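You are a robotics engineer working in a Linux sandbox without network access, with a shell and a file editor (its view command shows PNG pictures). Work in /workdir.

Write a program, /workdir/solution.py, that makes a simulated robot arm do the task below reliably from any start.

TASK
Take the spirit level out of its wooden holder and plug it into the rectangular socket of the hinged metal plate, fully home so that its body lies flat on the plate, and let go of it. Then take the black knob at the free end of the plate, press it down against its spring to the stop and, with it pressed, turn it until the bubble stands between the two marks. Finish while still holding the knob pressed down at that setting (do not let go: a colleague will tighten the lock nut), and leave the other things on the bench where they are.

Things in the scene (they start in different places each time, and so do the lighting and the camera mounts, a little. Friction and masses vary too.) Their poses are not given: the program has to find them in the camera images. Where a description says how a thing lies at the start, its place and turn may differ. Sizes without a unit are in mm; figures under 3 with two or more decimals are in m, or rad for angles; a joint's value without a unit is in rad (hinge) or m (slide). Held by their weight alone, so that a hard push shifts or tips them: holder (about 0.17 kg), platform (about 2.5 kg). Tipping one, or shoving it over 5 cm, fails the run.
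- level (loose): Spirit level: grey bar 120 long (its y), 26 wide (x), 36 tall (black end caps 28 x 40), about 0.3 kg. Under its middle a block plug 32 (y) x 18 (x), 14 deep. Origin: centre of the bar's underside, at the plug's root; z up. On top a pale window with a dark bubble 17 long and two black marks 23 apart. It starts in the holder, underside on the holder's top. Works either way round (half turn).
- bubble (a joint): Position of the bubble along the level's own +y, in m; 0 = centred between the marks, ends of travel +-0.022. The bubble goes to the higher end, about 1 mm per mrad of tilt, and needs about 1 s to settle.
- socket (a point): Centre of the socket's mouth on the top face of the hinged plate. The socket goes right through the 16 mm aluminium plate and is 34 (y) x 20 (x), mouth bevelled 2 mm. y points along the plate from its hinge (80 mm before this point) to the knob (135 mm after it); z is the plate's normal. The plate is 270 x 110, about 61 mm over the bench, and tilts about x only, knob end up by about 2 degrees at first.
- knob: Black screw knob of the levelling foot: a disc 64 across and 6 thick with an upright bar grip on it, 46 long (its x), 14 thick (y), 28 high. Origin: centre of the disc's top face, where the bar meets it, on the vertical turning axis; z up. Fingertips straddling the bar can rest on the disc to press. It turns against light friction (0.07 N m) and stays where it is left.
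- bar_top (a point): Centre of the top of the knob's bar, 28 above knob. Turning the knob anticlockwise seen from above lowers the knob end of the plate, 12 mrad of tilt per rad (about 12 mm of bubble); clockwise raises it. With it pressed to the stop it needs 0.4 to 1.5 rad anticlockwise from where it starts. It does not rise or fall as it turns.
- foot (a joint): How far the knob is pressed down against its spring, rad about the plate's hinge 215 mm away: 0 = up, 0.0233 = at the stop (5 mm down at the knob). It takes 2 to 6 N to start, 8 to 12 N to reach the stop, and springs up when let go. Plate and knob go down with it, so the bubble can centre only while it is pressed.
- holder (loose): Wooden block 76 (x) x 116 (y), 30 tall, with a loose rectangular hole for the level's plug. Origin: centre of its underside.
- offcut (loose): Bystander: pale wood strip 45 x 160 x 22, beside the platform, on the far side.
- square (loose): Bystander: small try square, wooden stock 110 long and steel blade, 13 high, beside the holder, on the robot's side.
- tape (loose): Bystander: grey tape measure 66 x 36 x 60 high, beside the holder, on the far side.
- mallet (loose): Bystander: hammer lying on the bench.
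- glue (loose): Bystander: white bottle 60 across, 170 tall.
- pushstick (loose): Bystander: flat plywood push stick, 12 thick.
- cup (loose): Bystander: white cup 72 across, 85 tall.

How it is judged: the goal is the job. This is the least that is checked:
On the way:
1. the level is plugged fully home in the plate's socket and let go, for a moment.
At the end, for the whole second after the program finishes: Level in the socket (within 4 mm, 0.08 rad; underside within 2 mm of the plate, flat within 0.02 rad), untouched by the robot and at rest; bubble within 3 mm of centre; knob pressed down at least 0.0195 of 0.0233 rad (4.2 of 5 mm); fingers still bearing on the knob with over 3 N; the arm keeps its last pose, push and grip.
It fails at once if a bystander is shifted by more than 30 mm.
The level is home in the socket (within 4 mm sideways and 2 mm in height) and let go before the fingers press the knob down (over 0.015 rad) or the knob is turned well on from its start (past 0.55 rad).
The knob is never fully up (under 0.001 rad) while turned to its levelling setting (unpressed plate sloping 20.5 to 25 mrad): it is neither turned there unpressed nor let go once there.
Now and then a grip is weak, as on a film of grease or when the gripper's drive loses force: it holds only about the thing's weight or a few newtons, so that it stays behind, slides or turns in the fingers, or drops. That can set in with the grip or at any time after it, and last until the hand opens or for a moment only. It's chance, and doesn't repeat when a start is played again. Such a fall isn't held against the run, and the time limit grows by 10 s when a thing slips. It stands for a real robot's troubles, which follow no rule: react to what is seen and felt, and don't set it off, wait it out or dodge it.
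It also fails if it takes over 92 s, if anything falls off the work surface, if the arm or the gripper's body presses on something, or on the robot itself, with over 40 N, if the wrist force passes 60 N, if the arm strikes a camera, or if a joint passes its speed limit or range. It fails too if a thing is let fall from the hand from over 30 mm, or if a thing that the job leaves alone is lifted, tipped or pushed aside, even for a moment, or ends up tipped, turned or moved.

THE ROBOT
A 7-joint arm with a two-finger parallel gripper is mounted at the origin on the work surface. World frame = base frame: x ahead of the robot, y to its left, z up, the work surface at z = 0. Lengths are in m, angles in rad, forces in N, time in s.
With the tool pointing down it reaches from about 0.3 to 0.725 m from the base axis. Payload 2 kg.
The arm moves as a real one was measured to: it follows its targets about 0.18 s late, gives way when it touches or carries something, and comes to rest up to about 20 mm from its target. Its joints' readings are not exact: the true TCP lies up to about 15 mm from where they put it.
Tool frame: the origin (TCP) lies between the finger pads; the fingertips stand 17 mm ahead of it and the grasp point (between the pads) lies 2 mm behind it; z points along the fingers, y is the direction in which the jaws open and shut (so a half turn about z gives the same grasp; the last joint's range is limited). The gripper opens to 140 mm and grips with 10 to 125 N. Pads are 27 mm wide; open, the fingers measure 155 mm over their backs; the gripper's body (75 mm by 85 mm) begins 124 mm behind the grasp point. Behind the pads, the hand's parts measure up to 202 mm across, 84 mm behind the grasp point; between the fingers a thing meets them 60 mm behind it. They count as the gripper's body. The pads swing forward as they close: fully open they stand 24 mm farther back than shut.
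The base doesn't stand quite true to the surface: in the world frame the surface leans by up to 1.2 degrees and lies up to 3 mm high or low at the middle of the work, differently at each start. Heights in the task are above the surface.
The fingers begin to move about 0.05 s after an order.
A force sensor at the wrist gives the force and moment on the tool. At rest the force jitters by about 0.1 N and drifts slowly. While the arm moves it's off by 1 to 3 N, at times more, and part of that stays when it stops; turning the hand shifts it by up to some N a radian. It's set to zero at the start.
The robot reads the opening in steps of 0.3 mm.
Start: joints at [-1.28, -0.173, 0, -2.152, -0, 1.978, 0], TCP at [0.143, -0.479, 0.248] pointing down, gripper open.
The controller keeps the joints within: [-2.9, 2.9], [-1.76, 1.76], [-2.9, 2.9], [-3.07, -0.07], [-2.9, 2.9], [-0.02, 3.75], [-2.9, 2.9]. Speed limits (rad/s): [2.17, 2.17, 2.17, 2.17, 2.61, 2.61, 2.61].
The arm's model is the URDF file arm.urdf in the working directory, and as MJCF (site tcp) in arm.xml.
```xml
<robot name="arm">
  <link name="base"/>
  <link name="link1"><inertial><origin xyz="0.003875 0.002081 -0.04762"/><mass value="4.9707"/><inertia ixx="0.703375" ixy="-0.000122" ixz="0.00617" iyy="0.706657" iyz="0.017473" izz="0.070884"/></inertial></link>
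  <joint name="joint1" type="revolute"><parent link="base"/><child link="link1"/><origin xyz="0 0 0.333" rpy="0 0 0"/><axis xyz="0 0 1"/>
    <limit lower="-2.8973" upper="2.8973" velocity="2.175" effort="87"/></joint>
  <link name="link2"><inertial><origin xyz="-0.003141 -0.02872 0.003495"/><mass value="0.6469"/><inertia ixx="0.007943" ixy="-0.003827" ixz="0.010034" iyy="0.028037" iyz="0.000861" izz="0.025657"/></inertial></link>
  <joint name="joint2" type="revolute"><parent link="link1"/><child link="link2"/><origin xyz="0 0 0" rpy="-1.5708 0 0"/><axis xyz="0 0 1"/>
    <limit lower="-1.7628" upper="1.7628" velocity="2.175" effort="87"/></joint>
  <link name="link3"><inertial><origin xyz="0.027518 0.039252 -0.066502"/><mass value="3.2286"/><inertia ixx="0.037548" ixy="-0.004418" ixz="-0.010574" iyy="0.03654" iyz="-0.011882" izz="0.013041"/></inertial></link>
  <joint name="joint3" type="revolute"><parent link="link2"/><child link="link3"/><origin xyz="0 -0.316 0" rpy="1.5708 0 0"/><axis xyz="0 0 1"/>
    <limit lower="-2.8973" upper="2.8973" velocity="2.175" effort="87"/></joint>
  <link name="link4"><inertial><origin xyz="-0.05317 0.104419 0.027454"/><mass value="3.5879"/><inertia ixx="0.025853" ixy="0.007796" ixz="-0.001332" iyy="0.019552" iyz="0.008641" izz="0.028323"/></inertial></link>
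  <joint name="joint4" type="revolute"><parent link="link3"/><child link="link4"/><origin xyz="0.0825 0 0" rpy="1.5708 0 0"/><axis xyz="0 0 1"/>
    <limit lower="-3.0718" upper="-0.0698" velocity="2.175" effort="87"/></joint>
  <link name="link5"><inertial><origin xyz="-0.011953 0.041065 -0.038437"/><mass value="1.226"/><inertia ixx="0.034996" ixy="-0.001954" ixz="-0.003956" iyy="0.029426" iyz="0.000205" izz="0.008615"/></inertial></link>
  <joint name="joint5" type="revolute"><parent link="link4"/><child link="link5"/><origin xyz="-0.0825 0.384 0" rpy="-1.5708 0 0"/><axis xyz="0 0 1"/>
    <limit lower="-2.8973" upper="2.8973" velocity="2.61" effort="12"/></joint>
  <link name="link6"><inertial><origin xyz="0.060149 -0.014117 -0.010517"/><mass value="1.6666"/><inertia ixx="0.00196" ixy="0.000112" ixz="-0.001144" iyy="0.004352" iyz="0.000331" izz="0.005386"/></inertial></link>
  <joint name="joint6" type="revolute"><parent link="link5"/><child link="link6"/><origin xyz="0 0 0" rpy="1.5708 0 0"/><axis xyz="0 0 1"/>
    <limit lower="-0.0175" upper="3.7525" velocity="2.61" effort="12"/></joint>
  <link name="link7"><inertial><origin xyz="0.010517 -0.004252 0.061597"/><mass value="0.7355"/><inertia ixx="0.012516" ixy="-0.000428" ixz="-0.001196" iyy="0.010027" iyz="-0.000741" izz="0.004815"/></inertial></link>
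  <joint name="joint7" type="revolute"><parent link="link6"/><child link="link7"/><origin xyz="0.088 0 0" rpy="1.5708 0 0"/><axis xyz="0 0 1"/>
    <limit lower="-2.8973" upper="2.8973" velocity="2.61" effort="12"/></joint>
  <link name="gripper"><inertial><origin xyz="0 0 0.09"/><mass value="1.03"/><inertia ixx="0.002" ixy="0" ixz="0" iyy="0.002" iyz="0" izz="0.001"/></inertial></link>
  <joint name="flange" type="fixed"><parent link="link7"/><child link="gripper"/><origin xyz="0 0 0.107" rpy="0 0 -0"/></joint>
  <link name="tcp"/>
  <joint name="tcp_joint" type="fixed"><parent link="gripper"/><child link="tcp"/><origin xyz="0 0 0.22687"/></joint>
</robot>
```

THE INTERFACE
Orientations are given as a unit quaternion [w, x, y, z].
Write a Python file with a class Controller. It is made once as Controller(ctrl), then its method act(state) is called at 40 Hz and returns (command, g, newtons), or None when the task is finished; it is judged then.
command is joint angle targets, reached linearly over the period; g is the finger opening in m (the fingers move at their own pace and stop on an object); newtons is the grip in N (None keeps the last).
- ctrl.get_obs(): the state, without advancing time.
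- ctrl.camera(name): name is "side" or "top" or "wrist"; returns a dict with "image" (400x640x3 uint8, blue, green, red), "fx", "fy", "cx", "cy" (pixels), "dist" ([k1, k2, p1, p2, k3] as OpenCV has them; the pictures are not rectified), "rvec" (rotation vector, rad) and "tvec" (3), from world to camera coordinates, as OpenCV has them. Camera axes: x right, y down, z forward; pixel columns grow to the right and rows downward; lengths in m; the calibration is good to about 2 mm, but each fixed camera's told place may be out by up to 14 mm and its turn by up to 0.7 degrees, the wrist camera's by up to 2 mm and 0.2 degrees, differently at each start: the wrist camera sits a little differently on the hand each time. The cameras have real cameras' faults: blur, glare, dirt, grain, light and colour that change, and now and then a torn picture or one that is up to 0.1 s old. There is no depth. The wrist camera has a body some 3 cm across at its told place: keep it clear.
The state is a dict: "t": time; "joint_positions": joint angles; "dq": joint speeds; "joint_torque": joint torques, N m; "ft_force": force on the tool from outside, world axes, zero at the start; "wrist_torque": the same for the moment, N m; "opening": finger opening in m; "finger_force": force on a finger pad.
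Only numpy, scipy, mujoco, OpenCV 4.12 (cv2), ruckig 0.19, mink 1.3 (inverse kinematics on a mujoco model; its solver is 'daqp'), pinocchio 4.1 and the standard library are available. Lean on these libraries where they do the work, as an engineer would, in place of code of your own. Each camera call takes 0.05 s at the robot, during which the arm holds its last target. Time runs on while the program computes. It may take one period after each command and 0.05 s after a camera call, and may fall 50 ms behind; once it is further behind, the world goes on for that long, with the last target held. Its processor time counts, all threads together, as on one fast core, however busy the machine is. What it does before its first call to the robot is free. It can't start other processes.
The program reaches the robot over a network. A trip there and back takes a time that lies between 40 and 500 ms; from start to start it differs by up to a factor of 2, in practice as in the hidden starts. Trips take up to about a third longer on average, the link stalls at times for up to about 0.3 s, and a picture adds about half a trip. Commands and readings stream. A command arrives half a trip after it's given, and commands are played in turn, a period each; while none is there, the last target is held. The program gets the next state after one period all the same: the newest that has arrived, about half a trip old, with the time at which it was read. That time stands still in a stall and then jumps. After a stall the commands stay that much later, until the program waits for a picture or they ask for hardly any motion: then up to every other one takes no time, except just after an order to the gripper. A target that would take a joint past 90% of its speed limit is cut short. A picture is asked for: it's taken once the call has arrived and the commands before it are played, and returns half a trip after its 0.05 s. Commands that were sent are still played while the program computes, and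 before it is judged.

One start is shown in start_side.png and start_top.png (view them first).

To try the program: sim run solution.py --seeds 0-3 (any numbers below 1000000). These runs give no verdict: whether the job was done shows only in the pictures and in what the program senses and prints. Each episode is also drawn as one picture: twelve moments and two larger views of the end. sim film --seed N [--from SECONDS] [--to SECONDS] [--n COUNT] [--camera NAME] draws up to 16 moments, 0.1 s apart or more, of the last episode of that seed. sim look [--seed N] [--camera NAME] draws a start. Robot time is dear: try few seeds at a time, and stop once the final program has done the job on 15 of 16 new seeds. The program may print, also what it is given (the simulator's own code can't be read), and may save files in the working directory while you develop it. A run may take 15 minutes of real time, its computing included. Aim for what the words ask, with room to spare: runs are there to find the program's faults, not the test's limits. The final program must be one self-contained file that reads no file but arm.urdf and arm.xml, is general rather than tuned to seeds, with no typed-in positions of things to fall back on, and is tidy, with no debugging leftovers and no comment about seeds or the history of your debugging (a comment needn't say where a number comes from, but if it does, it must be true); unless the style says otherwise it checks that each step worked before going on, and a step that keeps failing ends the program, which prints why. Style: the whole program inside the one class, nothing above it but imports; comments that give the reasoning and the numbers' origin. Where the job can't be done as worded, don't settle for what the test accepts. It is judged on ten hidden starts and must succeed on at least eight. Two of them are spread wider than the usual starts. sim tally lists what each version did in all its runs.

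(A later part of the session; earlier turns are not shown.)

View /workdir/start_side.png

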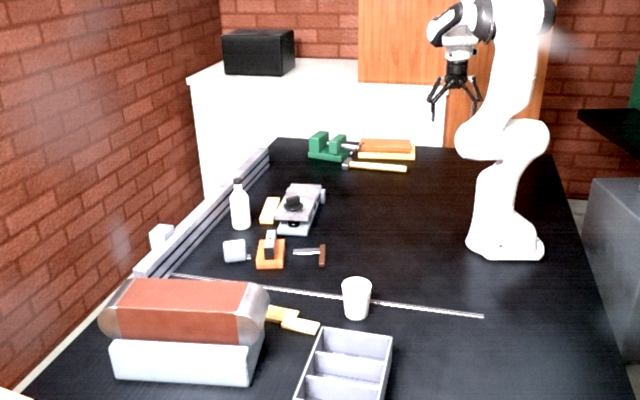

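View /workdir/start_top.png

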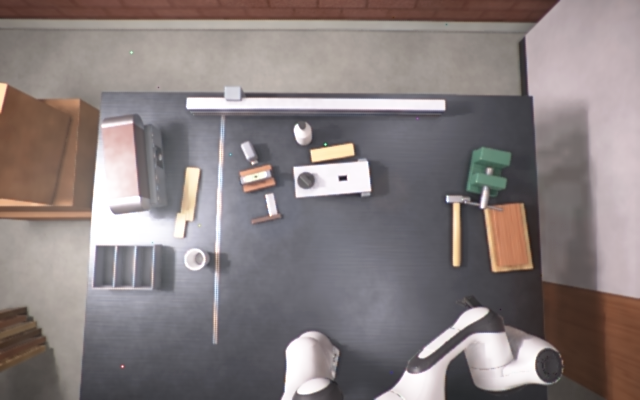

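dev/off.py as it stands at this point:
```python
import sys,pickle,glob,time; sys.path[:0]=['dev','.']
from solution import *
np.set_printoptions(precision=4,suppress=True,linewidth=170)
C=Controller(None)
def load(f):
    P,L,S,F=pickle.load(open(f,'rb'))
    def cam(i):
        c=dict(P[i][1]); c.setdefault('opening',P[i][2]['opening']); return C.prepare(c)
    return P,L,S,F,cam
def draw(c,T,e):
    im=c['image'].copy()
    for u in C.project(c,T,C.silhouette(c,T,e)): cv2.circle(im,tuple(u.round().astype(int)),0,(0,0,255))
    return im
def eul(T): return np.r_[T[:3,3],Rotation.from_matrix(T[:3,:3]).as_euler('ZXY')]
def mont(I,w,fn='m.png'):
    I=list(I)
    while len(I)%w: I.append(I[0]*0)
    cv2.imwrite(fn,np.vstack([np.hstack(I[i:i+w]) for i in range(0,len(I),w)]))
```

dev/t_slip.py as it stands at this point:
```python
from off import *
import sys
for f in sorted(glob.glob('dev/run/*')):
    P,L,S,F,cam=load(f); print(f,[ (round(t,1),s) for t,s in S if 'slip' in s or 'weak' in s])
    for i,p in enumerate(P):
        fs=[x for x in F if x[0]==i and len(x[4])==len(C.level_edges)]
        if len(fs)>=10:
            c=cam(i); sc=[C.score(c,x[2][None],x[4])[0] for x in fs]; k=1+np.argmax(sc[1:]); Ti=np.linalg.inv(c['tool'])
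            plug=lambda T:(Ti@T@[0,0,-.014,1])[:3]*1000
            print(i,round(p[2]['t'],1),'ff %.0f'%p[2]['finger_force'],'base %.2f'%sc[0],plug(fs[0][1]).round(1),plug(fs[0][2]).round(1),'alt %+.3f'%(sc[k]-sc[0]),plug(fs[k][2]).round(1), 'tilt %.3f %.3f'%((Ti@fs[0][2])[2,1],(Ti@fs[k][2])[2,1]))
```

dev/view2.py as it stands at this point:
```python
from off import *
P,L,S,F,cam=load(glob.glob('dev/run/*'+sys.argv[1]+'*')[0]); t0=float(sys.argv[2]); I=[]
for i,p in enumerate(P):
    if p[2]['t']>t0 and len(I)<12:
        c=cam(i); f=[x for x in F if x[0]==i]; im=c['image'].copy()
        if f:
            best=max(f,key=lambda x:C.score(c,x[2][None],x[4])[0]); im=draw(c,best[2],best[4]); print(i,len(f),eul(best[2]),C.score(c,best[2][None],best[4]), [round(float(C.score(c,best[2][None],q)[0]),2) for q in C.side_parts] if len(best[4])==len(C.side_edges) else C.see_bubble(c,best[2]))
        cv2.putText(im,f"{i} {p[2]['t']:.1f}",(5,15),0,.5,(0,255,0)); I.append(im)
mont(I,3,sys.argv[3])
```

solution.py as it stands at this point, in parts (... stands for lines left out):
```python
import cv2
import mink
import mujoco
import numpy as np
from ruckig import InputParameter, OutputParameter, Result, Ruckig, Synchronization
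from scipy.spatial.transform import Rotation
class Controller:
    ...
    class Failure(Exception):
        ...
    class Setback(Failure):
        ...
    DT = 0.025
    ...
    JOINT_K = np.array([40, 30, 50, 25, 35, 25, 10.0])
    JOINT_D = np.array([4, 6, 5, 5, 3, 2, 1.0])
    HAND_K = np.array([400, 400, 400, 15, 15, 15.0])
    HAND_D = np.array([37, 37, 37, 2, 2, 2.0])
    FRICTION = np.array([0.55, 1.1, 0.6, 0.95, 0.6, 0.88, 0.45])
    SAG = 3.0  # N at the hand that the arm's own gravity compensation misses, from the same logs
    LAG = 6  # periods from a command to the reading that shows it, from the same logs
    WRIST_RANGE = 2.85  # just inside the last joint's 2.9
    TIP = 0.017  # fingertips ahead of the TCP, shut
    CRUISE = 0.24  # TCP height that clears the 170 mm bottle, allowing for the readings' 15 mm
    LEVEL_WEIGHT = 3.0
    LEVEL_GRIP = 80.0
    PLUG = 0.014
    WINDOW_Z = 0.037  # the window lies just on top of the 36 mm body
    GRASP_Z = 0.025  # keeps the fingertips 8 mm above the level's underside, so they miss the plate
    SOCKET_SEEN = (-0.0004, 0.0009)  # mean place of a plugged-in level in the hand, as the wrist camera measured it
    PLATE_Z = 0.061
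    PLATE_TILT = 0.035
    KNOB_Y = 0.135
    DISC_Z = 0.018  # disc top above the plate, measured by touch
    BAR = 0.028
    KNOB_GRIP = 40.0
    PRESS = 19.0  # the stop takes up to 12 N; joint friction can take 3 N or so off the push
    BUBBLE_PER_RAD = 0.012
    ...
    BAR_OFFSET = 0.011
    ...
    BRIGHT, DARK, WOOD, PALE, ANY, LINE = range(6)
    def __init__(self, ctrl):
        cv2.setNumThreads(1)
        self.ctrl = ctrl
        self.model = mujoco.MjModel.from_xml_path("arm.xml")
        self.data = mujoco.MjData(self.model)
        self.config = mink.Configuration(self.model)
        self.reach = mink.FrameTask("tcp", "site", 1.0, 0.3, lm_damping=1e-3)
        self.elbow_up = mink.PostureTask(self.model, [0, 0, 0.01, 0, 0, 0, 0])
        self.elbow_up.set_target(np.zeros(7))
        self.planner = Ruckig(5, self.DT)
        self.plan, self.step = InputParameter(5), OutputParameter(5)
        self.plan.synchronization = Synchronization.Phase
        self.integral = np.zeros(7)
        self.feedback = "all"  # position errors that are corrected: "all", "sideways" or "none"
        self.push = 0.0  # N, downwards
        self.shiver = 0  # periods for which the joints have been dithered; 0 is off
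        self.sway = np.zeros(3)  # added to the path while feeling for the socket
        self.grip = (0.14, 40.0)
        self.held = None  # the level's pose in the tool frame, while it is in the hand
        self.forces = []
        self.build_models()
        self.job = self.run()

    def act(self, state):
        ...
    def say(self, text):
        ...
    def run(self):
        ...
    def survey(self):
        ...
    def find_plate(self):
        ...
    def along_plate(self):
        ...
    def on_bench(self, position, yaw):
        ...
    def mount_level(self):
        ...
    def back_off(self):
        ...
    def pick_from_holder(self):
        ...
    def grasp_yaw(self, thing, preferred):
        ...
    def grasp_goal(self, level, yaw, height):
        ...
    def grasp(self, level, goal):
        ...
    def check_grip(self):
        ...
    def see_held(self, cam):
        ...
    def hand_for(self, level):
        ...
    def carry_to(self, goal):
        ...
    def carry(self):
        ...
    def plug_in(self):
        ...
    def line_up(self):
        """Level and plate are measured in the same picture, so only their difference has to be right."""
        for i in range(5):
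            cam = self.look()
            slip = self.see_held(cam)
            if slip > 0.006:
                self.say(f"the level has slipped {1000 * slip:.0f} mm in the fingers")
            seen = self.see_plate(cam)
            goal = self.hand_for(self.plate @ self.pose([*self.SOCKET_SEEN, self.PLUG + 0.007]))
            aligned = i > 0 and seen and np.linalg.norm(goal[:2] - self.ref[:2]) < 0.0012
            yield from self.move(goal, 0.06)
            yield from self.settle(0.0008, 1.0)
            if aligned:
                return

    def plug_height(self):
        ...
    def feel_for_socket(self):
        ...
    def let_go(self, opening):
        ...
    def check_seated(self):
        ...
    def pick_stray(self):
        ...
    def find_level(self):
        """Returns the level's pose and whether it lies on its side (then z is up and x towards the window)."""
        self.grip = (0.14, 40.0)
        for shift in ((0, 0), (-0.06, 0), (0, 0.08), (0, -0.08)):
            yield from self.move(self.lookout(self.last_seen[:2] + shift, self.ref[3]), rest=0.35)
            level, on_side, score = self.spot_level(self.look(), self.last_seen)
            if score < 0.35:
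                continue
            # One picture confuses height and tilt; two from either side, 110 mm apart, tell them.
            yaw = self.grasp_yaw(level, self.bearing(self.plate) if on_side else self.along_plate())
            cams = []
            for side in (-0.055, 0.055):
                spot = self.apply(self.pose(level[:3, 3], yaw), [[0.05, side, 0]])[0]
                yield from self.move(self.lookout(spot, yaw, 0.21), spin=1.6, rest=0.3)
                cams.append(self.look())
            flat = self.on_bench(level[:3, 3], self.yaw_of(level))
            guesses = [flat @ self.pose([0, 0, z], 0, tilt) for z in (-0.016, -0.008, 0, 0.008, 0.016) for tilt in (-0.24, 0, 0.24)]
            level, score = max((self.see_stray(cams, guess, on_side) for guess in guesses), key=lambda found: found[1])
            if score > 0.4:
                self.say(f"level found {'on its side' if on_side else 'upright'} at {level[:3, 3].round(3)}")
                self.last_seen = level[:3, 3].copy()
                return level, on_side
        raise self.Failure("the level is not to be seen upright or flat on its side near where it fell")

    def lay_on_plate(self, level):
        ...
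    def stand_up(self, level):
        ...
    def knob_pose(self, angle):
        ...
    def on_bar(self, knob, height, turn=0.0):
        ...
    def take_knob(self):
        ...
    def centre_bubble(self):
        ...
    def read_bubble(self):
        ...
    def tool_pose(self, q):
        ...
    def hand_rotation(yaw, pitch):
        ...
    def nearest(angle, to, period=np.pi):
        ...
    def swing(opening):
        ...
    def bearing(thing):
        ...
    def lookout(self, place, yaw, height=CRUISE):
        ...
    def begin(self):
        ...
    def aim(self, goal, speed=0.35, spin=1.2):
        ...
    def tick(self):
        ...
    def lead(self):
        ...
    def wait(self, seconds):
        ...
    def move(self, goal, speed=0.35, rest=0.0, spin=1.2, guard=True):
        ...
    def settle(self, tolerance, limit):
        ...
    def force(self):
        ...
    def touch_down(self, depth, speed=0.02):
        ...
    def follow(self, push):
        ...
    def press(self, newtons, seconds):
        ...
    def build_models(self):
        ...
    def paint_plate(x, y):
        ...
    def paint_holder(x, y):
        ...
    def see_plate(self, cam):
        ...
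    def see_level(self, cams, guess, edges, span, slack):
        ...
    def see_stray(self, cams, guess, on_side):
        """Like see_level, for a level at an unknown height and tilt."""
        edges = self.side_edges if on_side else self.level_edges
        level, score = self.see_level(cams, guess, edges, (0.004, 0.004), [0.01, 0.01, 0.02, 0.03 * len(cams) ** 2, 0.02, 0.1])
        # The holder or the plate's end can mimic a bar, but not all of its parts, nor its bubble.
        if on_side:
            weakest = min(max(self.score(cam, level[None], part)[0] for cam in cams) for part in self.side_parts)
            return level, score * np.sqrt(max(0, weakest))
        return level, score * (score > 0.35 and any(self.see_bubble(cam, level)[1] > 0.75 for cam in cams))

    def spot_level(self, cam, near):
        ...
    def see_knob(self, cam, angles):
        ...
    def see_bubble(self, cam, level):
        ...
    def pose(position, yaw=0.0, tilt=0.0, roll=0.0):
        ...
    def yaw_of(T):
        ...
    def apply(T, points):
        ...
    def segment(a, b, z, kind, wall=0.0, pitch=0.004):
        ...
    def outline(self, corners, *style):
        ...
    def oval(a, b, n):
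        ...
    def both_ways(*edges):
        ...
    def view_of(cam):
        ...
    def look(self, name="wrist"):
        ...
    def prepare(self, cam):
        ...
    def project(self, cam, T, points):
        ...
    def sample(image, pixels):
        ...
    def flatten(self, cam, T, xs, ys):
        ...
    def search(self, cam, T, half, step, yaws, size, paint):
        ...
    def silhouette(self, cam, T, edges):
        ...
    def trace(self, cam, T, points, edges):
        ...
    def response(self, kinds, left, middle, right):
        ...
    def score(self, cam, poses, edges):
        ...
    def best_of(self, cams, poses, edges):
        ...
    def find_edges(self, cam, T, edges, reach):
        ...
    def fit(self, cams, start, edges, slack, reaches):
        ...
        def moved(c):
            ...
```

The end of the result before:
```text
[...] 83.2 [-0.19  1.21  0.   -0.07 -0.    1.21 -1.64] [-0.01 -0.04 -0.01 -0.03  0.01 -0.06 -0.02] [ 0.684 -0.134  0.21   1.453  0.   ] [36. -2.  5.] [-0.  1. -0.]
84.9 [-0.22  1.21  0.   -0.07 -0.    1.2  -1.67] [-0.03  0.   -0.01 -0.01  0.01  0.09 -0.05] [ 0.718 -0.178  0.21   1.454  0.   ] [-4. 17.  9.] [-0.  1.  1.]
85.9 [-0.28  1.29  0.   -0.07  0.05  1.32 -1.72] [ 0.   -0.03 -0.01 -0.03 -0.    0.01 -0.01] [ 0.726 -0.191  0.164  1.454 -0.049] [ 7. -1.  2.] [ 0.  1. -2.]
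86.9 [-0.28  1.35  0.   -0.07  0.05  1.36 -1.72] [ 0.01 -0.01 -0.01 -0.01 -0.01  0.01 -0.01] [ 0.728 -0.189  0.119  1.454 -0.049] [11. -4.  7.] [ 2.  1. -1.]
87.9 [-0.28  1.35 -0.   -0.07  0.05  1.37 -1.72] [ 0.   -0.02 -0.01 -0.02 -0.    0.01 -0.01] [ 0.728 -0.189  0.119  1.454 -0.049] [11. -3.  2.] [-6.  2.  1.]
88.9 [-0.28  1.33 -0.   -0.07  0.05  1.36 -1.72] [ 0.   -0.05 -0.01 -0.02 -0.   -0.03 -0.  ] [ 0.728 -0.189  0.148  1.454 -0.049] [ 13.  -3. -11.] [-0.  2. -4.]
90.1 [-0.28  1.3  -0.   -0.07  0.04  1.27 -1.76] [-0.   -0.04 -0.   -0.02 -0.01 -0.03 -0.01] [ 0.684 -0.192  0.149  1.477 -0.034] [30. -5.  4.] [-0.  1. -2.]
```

```bash
cd /workdir && python3 - <<'E'
s=open('solution.py').read()
s=s.replace("""        self.data = mujoco.MjData(self.model)
""","""        self.model.jnt_range[3, 1] = -0.6  # by arm.xml the elbow is straight at -0.47; past that it would stay flipped
        self.data = mujoco.MjData(self.model)
""")
open('solution.py','w').write(s)
E
cat > dev/t6.py <<'E'
from off import *
import itertools
for id,i0,side in(('25786',6,False),('25786',10,False),('25783',16,False),('25783',6,True),('17203',6,False)):
    P,L,S,F,cam=load(glob.glob('dev/*/*_'+id+'_*')[0])
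    C.plate=[x for x in F if x[0]==1][0][2]
    near=[x for x in F if x[0]==i0+1][0][1][:3,3]
    level,on,sc=C.spot_level(cam(i0),near); print(id,eul(level),on,sc)
    cams=[cam(i0+1),cam(i0+2)]
    flat=C.on_bench(level[:3,3],C.yaw_of(level))
    for name,ys in(('old',(0,)),('new',(-.008,0,.008))):
        t=time.process_time()
        r=sorted([C.see_stray(cams,flat@C.pose([0,y,z],0,tl),on) for y in ys for z in(-0.016, -0.008, 0, 0.008, 0.016) for tl in(-.24,0,.24)],key=lambda f:-f[1])
        print(' ',name,round(time.process_time()-t,2),[(eul(a)[[0,1,2,4]].round(3),round(float(b),2)) for a,b in r[:3]])
E
python3 dev/t6.py
```

```text
25786 [ 0.6294 -0.0987  0.0157  1.6064  0.292  -0.0268] False 0.43058399278290416
  old 0.67 [(array([ 0.63 , -0.101,  0.011,  0.328]), 0.49), (array([ 0.633, -0.101,  0.013,  0.288]), 0.48), (array([ 0.631, -0.1  ,  0.013, -0.12 ]), 0.48)]
  new 1.99 [(array([ 0.647, -0.1  ,  0.017,  0.068]), 0.65), (array([ 0.646, -0.101,  0.016,  0.075]), 0.63), (array([ 0.642, -0.101,  0.014,  0.139]), 0.54)]
25786 [ 0.6479 -0.1021  0.0258  1.5596 -0.0116 -0.0057] False 0.8560450571887898
  old 0.67 [(array([ 0.651, -0.102,  0.018, -0.023]), 0.65), (array([ 0.65 , -0.102,  0.018, -0.022]), 0.65), (array([ 0.647, -0.102,  0.015,  0.081]), 0.63)]
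  new 2.11 [(array([ 0.651, -0.102,  0.018, -0.023]), 0.65), (array([ 0.65 , -0.102,  0.018, -0.022]), 0.65), (array([ 0.651, -0.102,  0.018, -0.026]), 0.65)]
25783 [ 0.7277 -0.1899  0.0933  3.0237 -0.0003  0.0161] False 0.9007653290370725
  old 0.63 [(array([ 0.729, -0.189,  0.094, -0.041]), 0.93), (array([ 0.729, -0.189,  0.094, -0.034]), 0.93), (array([ 0.729, -0.189,  0.094, -0.033]), 0.93)]
  new 2.07 [(array([ 0.729, -0.189,  0.094, -0.041]), 0.93), (array([ 0.729, -0.189,  0.094, -0.038]), 0.93), (array([ 0.729, -0.189,  0.094, -0.034]), 0.93)]
25783 [ 0.4042  0.2042  0.0322 -0.0688 -0.024  -0.0134] True 0.4921283308517582
  old 0.17 [(array([ 0.398,  0.211,  0.024, -0.012]), 0.83), (array([ 0.398,  0.211,  0.024, -0.018]), 0.83), (array([0.398, 0.211, 0.024, 0.022]), 0.83)]
  new 0.52 [(array([0.399, 0.213, 0.024, 0.169]), 0.84), (array([0.399, 0.213, 0.023, 0.138]), 0.84), (array([0.399, 0.213, 0.023, 0.147]), 0.84)]
17203 [ 0.5567 -0.1344  0.0404  0.3387 -0.0137 -0.0102] False 0.9168868154849646
  old 0.69 [(array([ 0.557, -0.133,  0.037, -0.06 ]), 0.7), (array([ 0.557, -0.134,  0.038, -0.069]), 0.69), (array([ 0.557, -0.132,  0.037, -0.011]), 0.69)]
  new 2.12 [(array([ 0.556, -0.129,  0.038,  0.112]), 0.74), (array([ 0.558, -0.135,  0.037, -0.098]), 0.73), (array([ 0.558, -0.135,  0.037, -0.088]), 0.72)]
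```

```bash
cd /workdir && python3 - <<'E'
s=open('solution.py').read()
s=s.replace('''        """Like see_level, for a level at an unknown height and tilt."""
        edges = self.side_edges if on_side else self.level_edges
        level, score = self.see_level(cams, guess, edges, (0.004, 0.004), [0.01, 0.01, 0.02, 0.03 * len(cams) ** 2, 0.02, 0.1])
''','''        """Like see_level, for a level at an unknown height. Two pictures allow a wider search than one."""
        edges, freedom = self.side_edges if on_side else self.level_edges, len(cams) ** 2
        # Pictures tell tilt poorly and most things come to rest flat, so a tilted pose has to fit clearly better.
        tilt, weight = (0.03 * freedom, 0.85) if abs(guess[2, 1]) > 0.1 else (0.002, 1.0)
        level, score = self.see_level(cams, guess, edges, (0.004, 0.004 * freedom), [0.01, 0.01, 0.02, tilt, 0.02, 0.1])
        score *= weight
''')
open('solution.py','w').write(s)
E
sed -i "s/(('old',(0,)),('new',(-.008,0,.008)))/(('old',(0,)),)/" dev/t6.py; python3 dev/t6.py; sed -n 1,30p dev/t_spot.py; ls dev/drops
```

```text
25786 [ 0.6294 -0.0987  0.0157  1.6064  0.292  -0.0268] False 0.3659963938654685
  old 0.64 [(array([ 0.647, -0.1  ,  0.017, -0.007]), 0.65), (array([ 0.647, -0.1  ,  0.018, -0.007]), 0.65), (array([ 0.647, -0.1  ,  0.017, -0.007]), 0.65)]
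25786 [ 0.6476 -0.1021  0.0267  1.5615 -0.0077 -0.0058] False 0.8564604273382223
  old 0.9 [(array([ 0.65 , -0.102,  0.018, -0.008]), 0.67), (array([ 0.65 , -0.102,  0.018, -0.008]), 0.67), (array([ 0.649, -0.101,  0.026, -0.008]), 0.55)]
25783 [ 0.7276 -0.1903  0.0937  3.0222  0.0112  0.0167] False 0.8998518170050855
  old 0.68 [(array([ 0.729, -0.19 ,  0.094,  0.011]), 0.93), (array([ 0.729, -0.19 ,  0.094,  0.011]), 0.93), (array([ 0.729, -0.19 ,  0.094,  0.011]), 0.93)]
25783 [ 0.4038  0.2046  0.0312 -0.0725 -0.0123 -0.0139] True 0.4908183763273712
  old 0.26 [(array([ 0.398,  0.211,  0.024, -0.012]), 0.83), (array([ 0.398,  0.211,  0.024, -0.012]), 0.83), (array([ 0.398,  0.211,  0.024, -0.012]), 0.83)]
17203 [ 0.5564 -0.1336  0.039   0.3386  0.0028 -0.0115] False 0.9171829223632812
  old 0.85 [(array([ 0.556, -0.131,  0.038,  0.003]), 0.69), (array([ 0.557, -0.131,  0.039,  0.003]), 0.67), (array([ 0.557, -0.133,  0.037,  0.003]), 0.66)]
from off import *
I=[]
for f in sorted(glob.glob('dev/drops/*')):
    P,L,S,F,cam=load(f); C.plate=F[0][2]
    for i in (-2,-1):
        c=cam(i); t=time.time(); T,side,s=C.spot_level(c,cam(-2)['tool'][:3,3]); print(f[-15:],side,round(s,2),eul(T),round(time.time()-t,2))
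        I.append(draw(c,T,C.side_edges if side else C.level_edges)[:,100:540])
mont(I,4)
22483_16471_2092.pkl
22486_16464_2174.pkl
22486_16466_2179.pkl
22495_16468_2181.pkl
22522_18003_2193.pkl
22522_18059_2103.pkl
22524_18056_2182.pkl
22534_18374_2208.pkl
```

```bash
cd /workdir && sed -i 's/            if score < 0.35:/            if score < 0.3:/' solution.py && python3 dev/t_spot.py; mv dev/run/* dev/old/; cat solution.py dev/logger.py dev/drop.py | sed "s/st\['t'\]>91/st['t']>101/" > dev/l2.py; sim run dev/l2.py --seeds 32,34,31
```

```text
_16471_2092.pkl True 0.93 [ 0.5891  0.1571  0.0289  0.8086 -0.0201  0.0047] 0.43
_16471_2092.pkl True 0.92 [ 0.5885  0.1584  0.0294  0.8094 -0.0201  0.0042] 0.53
_16464_2174.pkl False 0.91 [ 0.6477 -0.0325  0.0186  2.849  -0.0129 -0.0012] 0.7
_16464_2174.pkl False 0.95 [ 0.6483 -0.0326  0.0252  2.8541 -0.0129  0.0054] 0.68
_16466_2179.pkl True 0.34 [ 0.5104  0.2437  0.0911 -0.0444 -0.0073 -0.0207] 0.82
_16466_2179.pkl True 0.27 [ 0.4535  0.2369  0.0928  0.113  -0.0103 -0.0178] 0.59
_16468_2181.pkl True 0.19 [ 0.4741 -0.132   0.0589  1.4387  0.0057  0.0092] 0.41
_16468_2181.pkl True 0.17 [ 0.475  -0.1315  0.0604  1.4394  0.0058  0.0087] 0.49
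_18003_2193.pkl False 0.93 [ 0.4753 -0.129   0.0157  0.2073  0.012  -0.0048] 0.67
_18003_2193.pkl False 0.92 [ 0.4754 -0.1283  0.0159  0.2108  0.0121  0.0002] 0.72
_18059_2103.pkl True 0.55 [ 0.463   0.1228  0.0858  3.0304 -0.0037  0.0016] 0.53
_18059_2103.pkl True 0.82 [ 0.4627  0.1228  0.092   3.0255 -0.0036  0.004 ] 0.49
_18056_2182.pkl True 0.99 [ 0.452  -0.0364  0.022  -2.2989  0.0042  0.0103] 0.51
_18056_2182.pkl True 1.0 [ 0.4514 -0.036   0.0249 -2.2956  0.0043  0.0145] 0.41
_18374_2208.pkl True 0.46 [ 0.5602 -0.1468  0.0902  0.1026 -0.02   -0.0011] 0.49
_18374_2208.pkl True 0.26 [ 0.5589 -0.146   0.0903  0.1031 -0.02   -0.0068] 0.5
seed 32: ran (85.86 s, 2.29 s of it while the program computed)
  peaks (forces smoothed over 0.04 s; joint_speed as a share of its limit): {'wrist_N': 21.07, 'joint_speed': 0.89}
  printed:
      4.4 s  socket at [ 0.685 -0.191  0.082]
     14.7 s  level in hand
     17.2 s  FORCED DROP
     17.6 s  the level has dropped from the fingers; trying again
     25.4 s  level found on its side at [ 0.597 -0.077  0.023]
     50.6 s  level stood up on the plate
     55.3 s  level in hand
     58.4 s  the level has slipped 13 mm in the fingers
     67.4 s  felt for the socket, sank 8 mm
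     68.9 s  level pushed down to -6.5 mm from the plate
     72.2 s  level seated, [-0.2  1.  -0.3] mm from the socket as seen
     79.6 s  knob pressed with 18 N, a further 5.1 mm after the touch
     81.1 s  bubble at +10.0 mm, knob turned 0.00 rad, pressed with 19 N
     84.3 s  bubble at -0.0 mm, knob turned 0.83 rad, pressed with 19 N
     84.3 s  done, holding the knob down
    dev/run/24385_30353_8429.pkl
seed 34: ran (58.36 s, 3.08 s of it while the program computed)
  peaks (forces smoothed over 0.04 s; joint_speed as a share of its limit): {'wrist_N': 20.15, 'joint_speed': 0.63}
  printed:
      4.6 s  socket at [0.503 0.255 0.074]
     15.7 s  level in hand
     17.5 s  FORCED DROP
     17.9 s  the level has dropped from the fingers; trying again
     24.9 s  level found upright at [ 0.473 -0.104  0.018]
     30.6 s  level in hand
     40.2 s  felt for the socket, sank 7 mm
     41.7 s  level pushed down to -4.5 mm from the plate
     45.1 s  level seated, [-1.5  0.1 -0.7] mm from the socket as seen
     52.6 s  knob pressed with 18 N, a further 4.6 mm after the touch
     54.1 s  bubble at +5.6 mm, knob turned 0.00 rad, pressed with 19 N
     56.8 s  bubble at -0.0 mm, knob turned 0.47 rad, pressed with 18 N
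     56.8 s  done, holding the knob down
    dev/run/24347_30354_5682.pkl
seed 31: ran (82.21 s, 2.63 s of it while the program computed)
  peaks (forces smoothed over 0.04 s; joint_speed as a share of its limit): {'wrist_N': 19.88, 'joint_speed': 0.87}
  printed:
      4.6 s  socket at [ 0.498 -0.274  0.075]
     15.6 s  level in hand
     17.5 s  FORCED DROP
     18.0 s  the level has dropped from the fingers; trying again
     27.0 s  level found on its side at [0.507 0.11  0.023]
     52.1 s  level stood up on the plate
     56.5 s  level in hand
     65.4 s  level pushed down to +0.0 mm from the plate
     68.8 s  level seated, [-0.3  0.7 -0.8] mm from the socket as seen
     75.9 s  knob pressed with 17 N, a further 5.3 mm after the touch
     77.4 s  bubble at +9.6 mm, knob turned 0.00 rad, pressed with 18 N
     80.6 s  bubble at +0.2 mm, knob turned 0.80 rad, pressed with 19 N
     80.6 s  done, holding the knob down
    dev/run/24374_30356_8062.pkl
seed 31 drawn, picture: /workdir/pics/film_48_31.png
seed 32 drawn, picture: /workdir/pics/film_48_32.png
seed 34 drawn, picture: /workdir/pics/film_48_34.png
3 run
```

```bash
cd /workdir && cat > dev/t7.py <<'E'
from off import *
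lim=np.array([2.17]*4+[2.61]*3)
for f in glob.glob('dev/run/*'):
    P,L,S,F,cam=load(f); t=np.array([l[0]['t'] for l in L]); v=np.abs([l[0]['dq'] for l in L])/lim
    print(f,[(round(t[i],1),int(v[i].argmax()+1),round(float(v[i].max()),2)) for i in range(4,len(t)-4) if v[i].max()>.62 and v[i].max()>=v[i-4:i+5].max()])
E
python3 dev/t7.py; python3 dev/t_slip.py | grep -v "ff 0 "; python3 dev/view2.py 30353 50 a.png >/dev/null
```

View /workdir/a.png

View /workdir/pics/film_48_31.png

```text
dev/run/24385_30353_8429.pkl [(np.float64(38.2), 7, 0.89), (np.float64(49.3), 5, 0.65)]
dev/run/24347_30354_5682.pkl [(np.float64(44.2), 7, 0.63)]
dev/run/24374_30356_8062.pkl [(np.float64(23.2), 7, 0.63), (np.float64(23.7), 7, 0.63), (np.float64(24.0), 7, 0.63), (np.float64(24.2), 7, 0.63), (np.float64(24.4), 7, 0.63), (np.float64(24.6), 7, 0.63), (np.float64(51.0), 7, 0.87), (np.float64(51.3), 7, 0.86)]
dev/run/24347_30354_5682.pkl []
5 15.9 ff 79 base 0.84 [ 0.6  0.  39.6] [ 0.6 -0.3 39.6] alt -0.012 [ 2.1 -0.6 42.1] tilt -0.002 -0.014
9 30.8 ff 80 base 0.79 [ 3.7  0.  39.5] [ 3.6 -0.5 39.5] alt -0.019 [-1.2 -0.3 35.5] tilt -0.001 0.062
10 33.9 ff 80 base 0.85 [ 3.6 -0.5 39.5] [ 3.4 -0.5 39.5] alt +0.000 [ 1.1 -0.4 38. ] tilt -0.001 0.036
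11 35.4 ff 80 base 0.86 [ 3.4 -0.5 39.5] [ 3.6 -0.5 39.6] alt +0.001 [ 0.3 -0.5 36.8] tilt -0.000 0.045
dev/run/24374_30356_8062.pkl []
5 15.8 ff 81 base 0.79 [-0.4 -3.  42. ] [-0.1 -2.5 42.1] alt +0.008 [-2.1 -2.4 41. ] tilt 0.002 0.034
10 56.7 ff 79 base 0.76 [-2.7 -2.  35.2] [-3.  -2.4 35.3] alt +0.012 [ 0.7 -2.7 39.7] tilt 0.004 -0.037
11 60.1 ff 79 base 0.74 [-3.  -2.4 35.3] [-3.1 -2.2 35.3] alt +0.045 [-5.2 -2.4 36.8] tilt 0.004 0.056
12 61.2 ff 79 base 0.71 [-3.1 -2.2 35.3] [-3.1 -2.2 35.3] alt +0.027 [-5.2 -2.4 36.6] tilt 0.004 0.055
dev/run/24385_30353_8429.pkl [(58.4, 'the level has slipped 13 mm in the fingers')]
5 14.8 ff 79 base 0.86 [ 0.3  0.  39.9] [ 0.5 -0.1 39.8] alt +0.007 [ 1.2 -0.6 39.7] tilt 0.000 -0.016
10 55.4 ff 80 base 0.86 [ 0.5 -0.  39.5] [ 0.4 -0.4 39.6] alt +0.006 [ 3.1 -0.6 42.5] tilt -0.001 -0.033
11 58.5 ff 85 base 0.45 [-3.6 -0.4 39.6] [-2.9 -0.  39.6] alt +0.391 [ 4.1 -0.8 51.7] tilt -0.001 -0.028
12 60.2 ff 85 base 0.86 [ 4.1 -0.8 51.7] [ 4.1 -0.8 51.7] alt -0.000 [-0.6 -0.6 48.8] tilt -0.028 0.042
```

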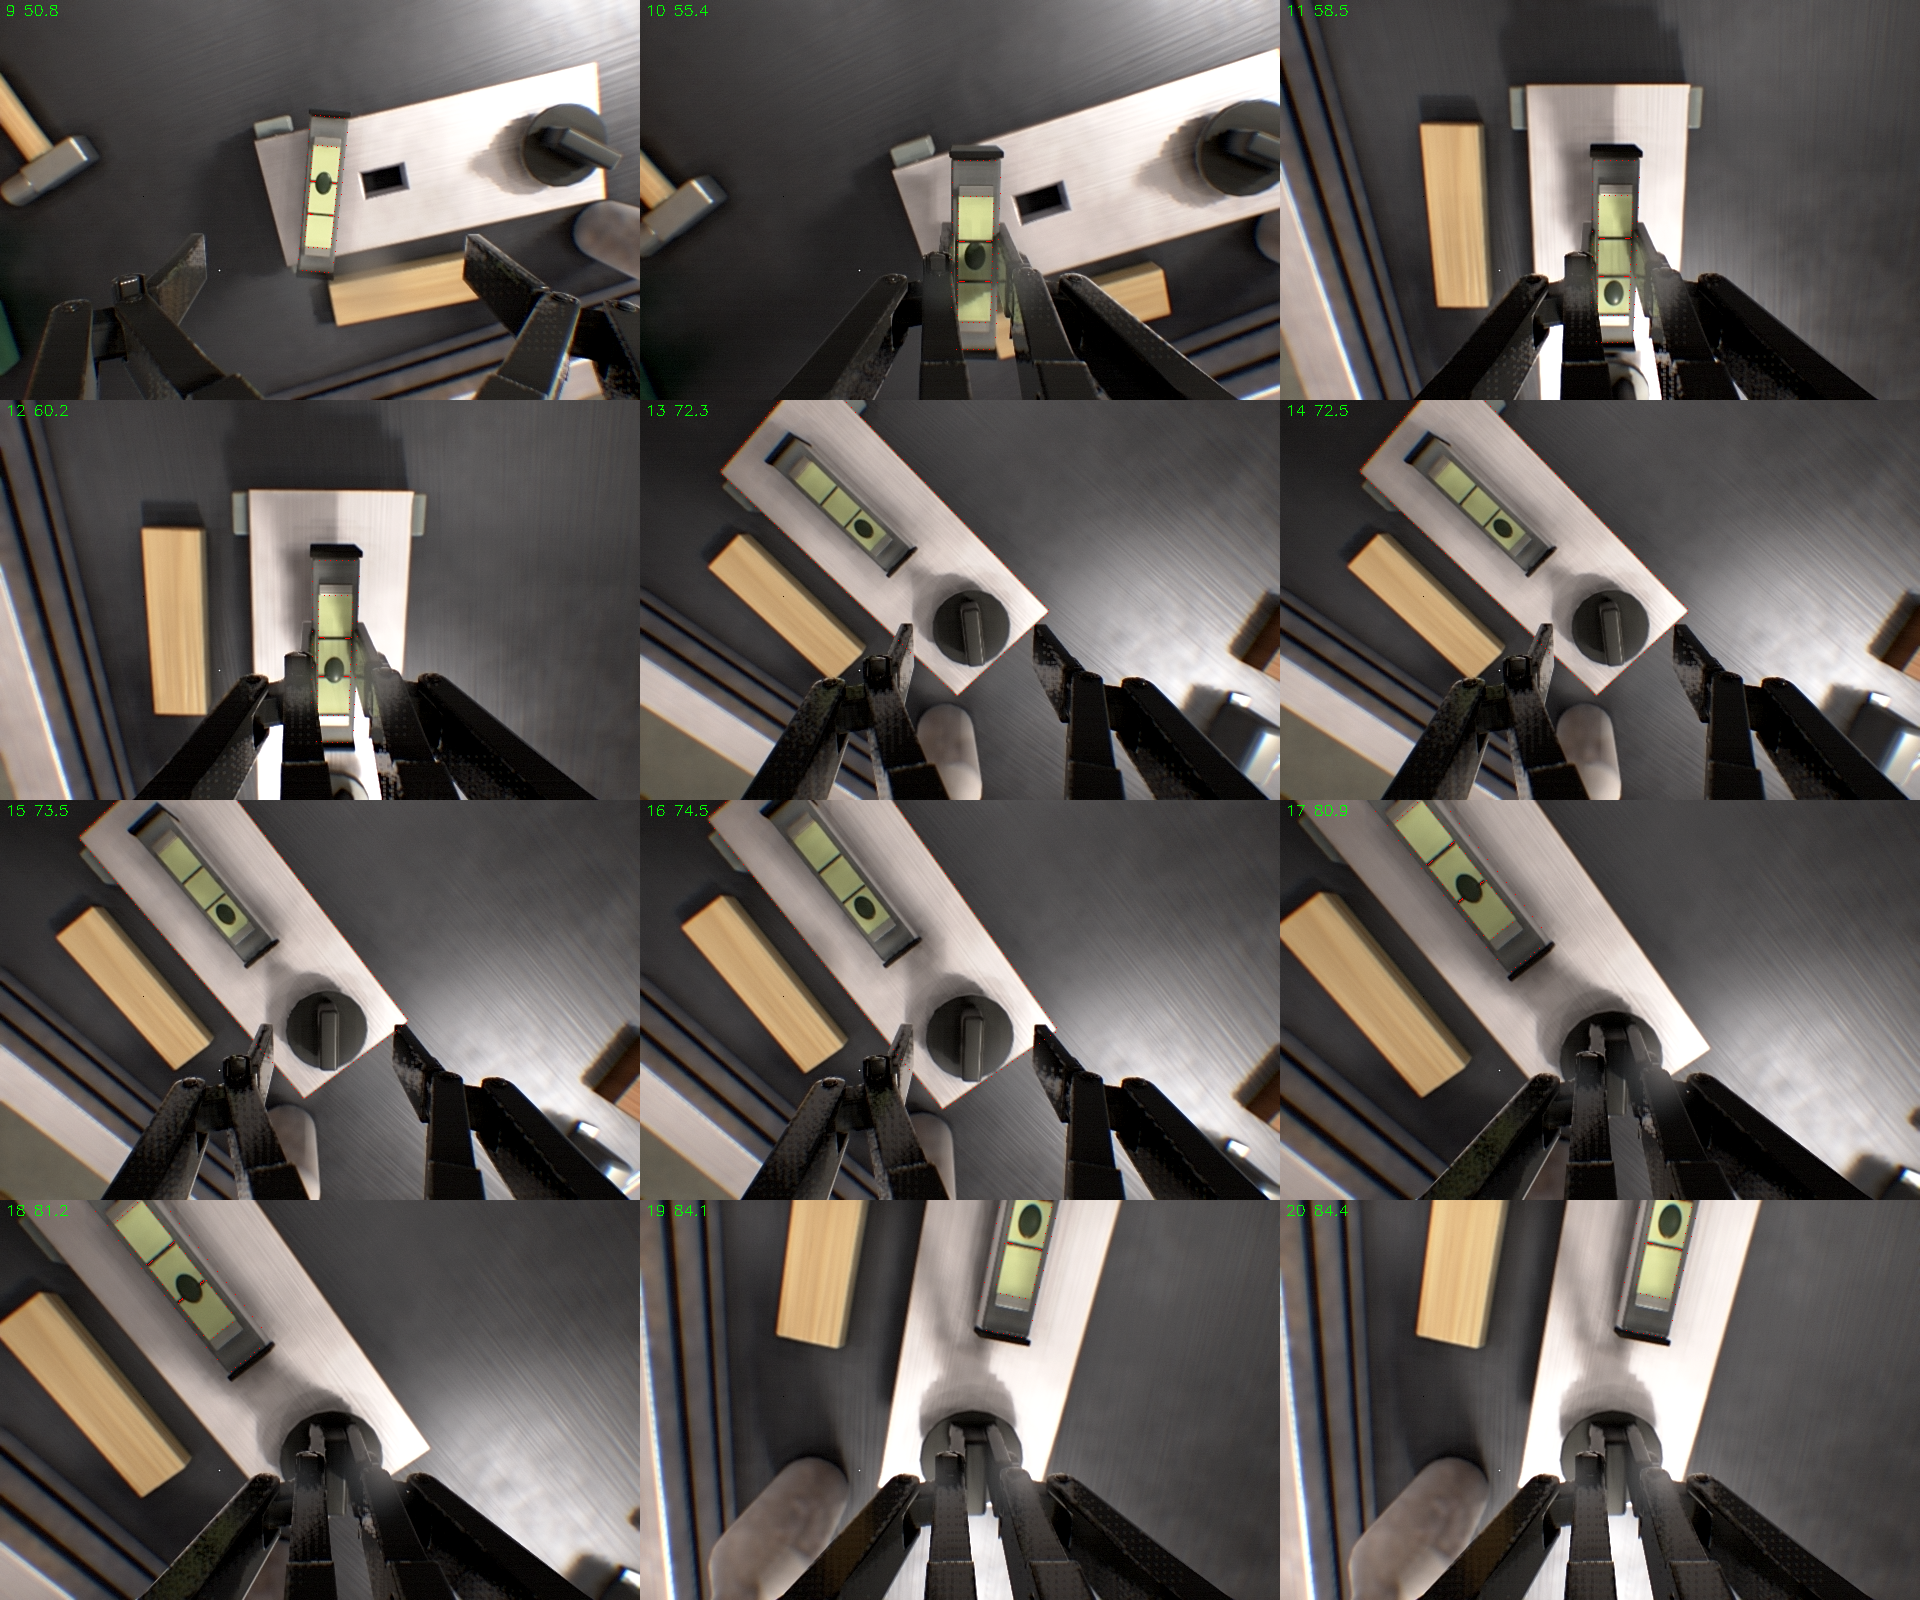

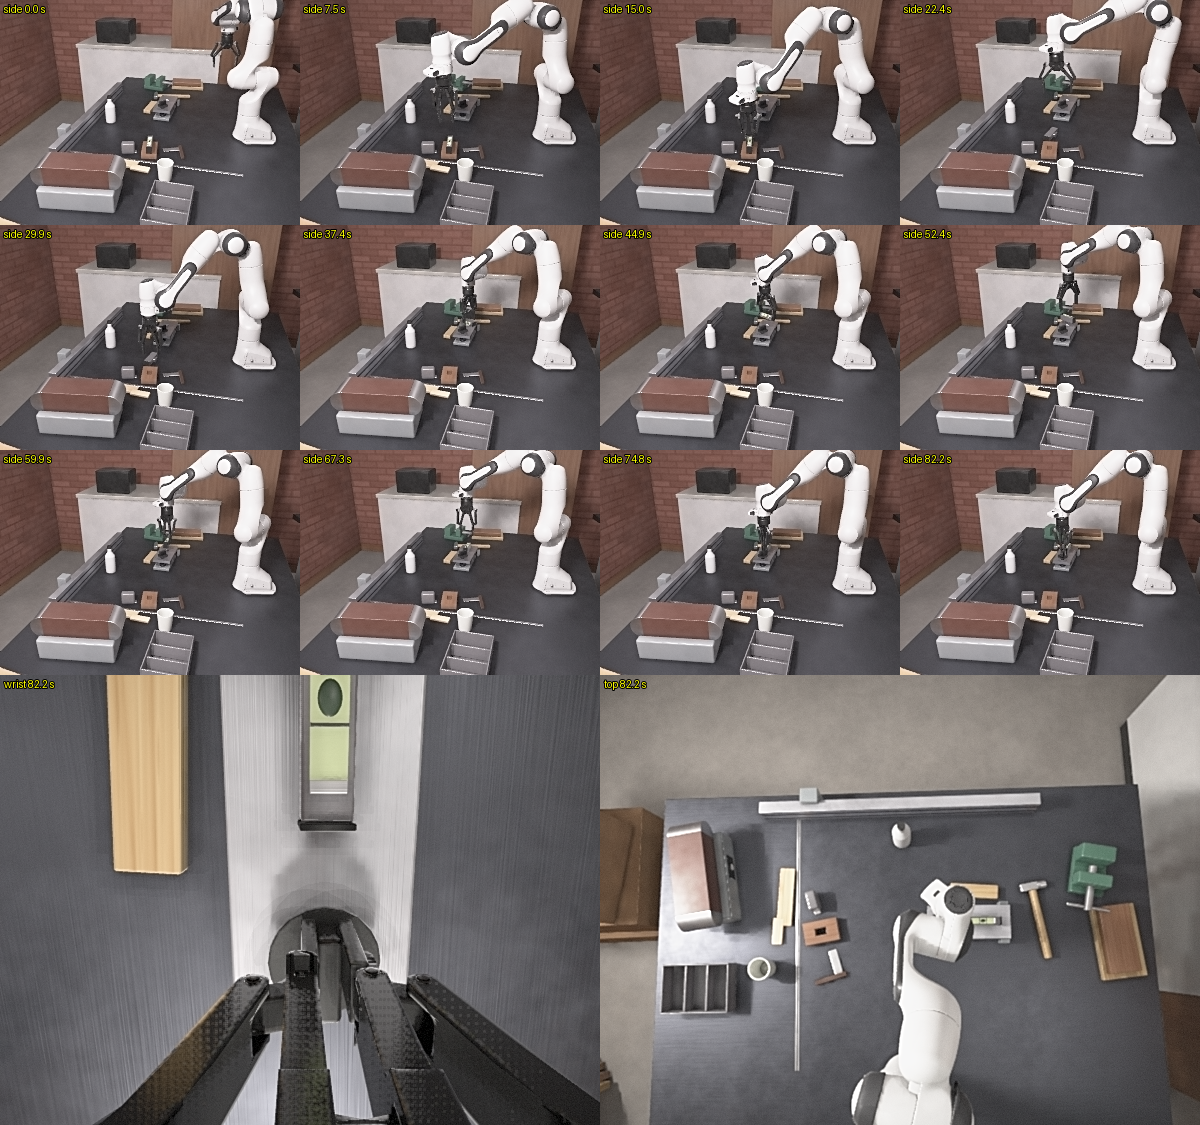

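```bash
cd /workdir && python3 - <<'E'
s=open('solution.py').read()
assert s.count('spin=1.4')==2
s=s.replace('spin=1.4','spin=1.0')
s=s.replace("""        self.grip = (0.14, 40.0)
        yield from self.move([*tcp[:2], tcp[2] + 0.06""","""        self.grip = (0.14, 40.0)
        # Turning and leaning both load the last joint, hence the slower spin.
        yield from self.move([*tcp[:2], tcp[2] + 0.06""")
s=s.replace("""    SOCKET_SEEN = (-0.0004, 0.0009)  # mean place of a plugged-in level in the hand, as the wrist camera measured it
""","""    FIT_BIAS = (-0.0004, 0.0009)  # mean offset from the socket at which a plugged-in level, still held, was seen
""").replace('SOCKET_SEEN','FIT_BIAS')
open('solution.py','w').write(s)
E
python3 -m pyflakes solution.py 2>&1 | head; python3 - <<'E'
import re
s=open('/workdir/solution.py').read()
for n in set(re.findall(r'def (\w+)',s))|set(re.findall(r'^    ([A-Z_]+) =',s,re.M))|set(re.findall(r'self\.(\w+)',s)):
    if len(re.findall(r'\b'+n+r'\b',s))<2: print('unused',n)
print(max(map(len,s.splitlines())), re.findall(r'seed|debug',s))
E
md5sum solution.py; sim run solution.py --seeds 100-105
```

```text
unused act
unused __init__
137 []
b277a53a53d274fa9c7f64091fba2d79  solution.py
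seed 100: ran (40.03 s, 1.39 s of it while the program computed)
  peaks (forces smoothed over 0.04 s; joint_speed as a share of its limit): {'wrist_N': 20.32, 'joint_speed': 0.65}
  printed:
      4.3 s  socket at [0.491 0.193 0.072]
     14.6 s  level in hand
     22.4 s  level pushed down to -0.6 mm from the plate
     25.8 s  level seated, [-0.5  0.1  0.8] mm from the socket as seen
     33.4 s  knob pressed with 18 N, a further 4.1 mm after the touch
     34.9 s  bubble at +13.8 mm, knob turned 0.00 rad, pressed with 19 N
     38.6 s  bubble at +0.4 mm, knob turned 1.15 rad, pressed with 20 N
     38.6 s  done, holding the knob down
seed 101: ran (41.68 s, 1.39 s of it while the program computed)
  peaks (forces smoothed over 0.04 s; joint_speed as a share of its limit): {'wrist_N': 20.55, 'joint_speed': 0.55}
  printed:
      4.6 s  socket at [ 0.636 -0.203  0.078]
     14.9 s  level in hand
     24.3 s  level pushed down to -1.9 mm from the plate
     27.6 s  level seated, [-0.7  1.1  0.8] mm from the socket as seen
     35.3 s  knob pressed with 17 N, a further 5.2 mm after the touch
     36.8 s  bubble at +11.2 mm, knob turned 0.00 rad, pressed with 18 N
     40.2 s  bubble at -0.1 mm, knob turned 0.93 rad, pressed with 20 N
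     40.2 s  done, holding the knob down
seed 102: ran (42.89 s, 1.44 s of it while the program computed)
  peaks (forces smoothed over 0.04 s; joint_speed as a share of its limit): {'wrist_N': 20.73, 'joint_speed': 0.63}
  printed:
      4.4 s  socket at [0.468 0.171 0.076]
     14.7 s  level in hand
     22.4 s  felt for the socket, sank 7 mm
     23.9 s  level pushed down to -4.2 mm from the plate
     27.3 s  level seated, [-1.2 -0.4 -1.6] mm from the socket as seen
     34.5 s  knob pressed with 18 N, a further 4.3 mm after the touch
     36.0 s  bubble at +10.4 mm, knob turned 0.00 rad, pressed with 19 N
     39.3 s  bubble at +1.2 mm, knob turned 0.87 rad, pressed with 18 N
     41.5 s  bubble at -0.4 mm, knob turned 0.97 rad, pressed with 19 N
     41.5 s  done, holding the knob down
seed 103: ran (44.96 s, 1.42 s of it while the program computed)
  peaks (forces smoothed over 0.04 s; joint_speed as a share of its limit): {'wrist_N': 20.43, 'joint_speed': 0.54}
  printed:
      4.8 s  socket at [ 0.557 -0.319  0.073]
     14.8 s  the grip is weak; gripping again
     15.9 s  the grip is weak; gripping again
     17.9 s  level in hand
     28.1 s  level pushed down to -0.9 mm from the plate
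     31.4 s  level seated, [-0.4  0.9 -0.9] mm from the socket as seen
     39.0 s  knob pressed with 18 N, a further 5.0 mm after the touch
     40.5 s  bubble at +7.8 mm, knob turned 0.00 rad, pressed with 19 N
     43.5 s  bubble at -0.0 mm, knob turned 0.65 rad, pressed with 20 N
     43.5 s  done, holding the knob down
seed 104: ran (43.08 s, 1.42 s of it while the program computed)
  peaks (forces smoothed over 0.04 s; joint_speed as a share of its limit): {'wrist_N': 19.67, 'joint_speed': 0.57}
  printed:
      4.3 s  socket at [0.562 0.052 0.077]
     14.5 s  level in hand
     24.4 s  felt for the socket, sank 7 mm
     25.8 s  level pushed down to -5.1 mm from the plate
     29.2 s  level seated, [-1.2  0.5 -1.2] mm from the socket as seen
     36.7 s  knob pressed with 18 N, a further 4.3 mm after the touch
     38.2 s  bubble at +11.8 mm, knob turned 0.00 rad, pressed with 19 N
     41.6 s  bubble at +0.2 mm, knob turned 0.98 rad, pressed with 20 N
     41.6 s  done, holding the knob down
seed 105: ran (42.78 s, 1.37 s of it while the program computed)
  peaks (forces smoothed over 0.04 s; joint_speed as a share of its limit): {'wrist_N': 20.38, 'joint_speed': 0.62}
  printed:
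      4.5 s  socket at [0.599 0.17  0.079]
     16.2 s  level in hand
     25.6 s  level pushed down to -4.0 mm from the plate
     28.9 s  level seated, [-0.3  0.2 -0.4] mm from the socket as seen
     36.4 s  knob pressed with 18 N, a further 4.4 mm after the touch
     37.9 s  bubble at +12.2 mm, knob turned 0.00 rad, pressed with 19 N
     41.4 s  bubble at +0.2 mm, knob turned 1.02 rad, pressed with 19 N
     41.4 s  done, holding the knob down
seed 100 drawn, picture: /workdir/pics/film_54_100.png
seed 101 drawn, picture: /workdir/pics/film_54_101.png
seed 102 drawn, picture: /workdir/pics/film_54_102.png
seed 103 drawn, picture: /workdir/pics/film_54_103.png
seed 104 drawn, picture: /workdir/pics/film_54_104.png
seed 105 drawn, picture: /workdir/pics/film_54_105.png
6 run
```

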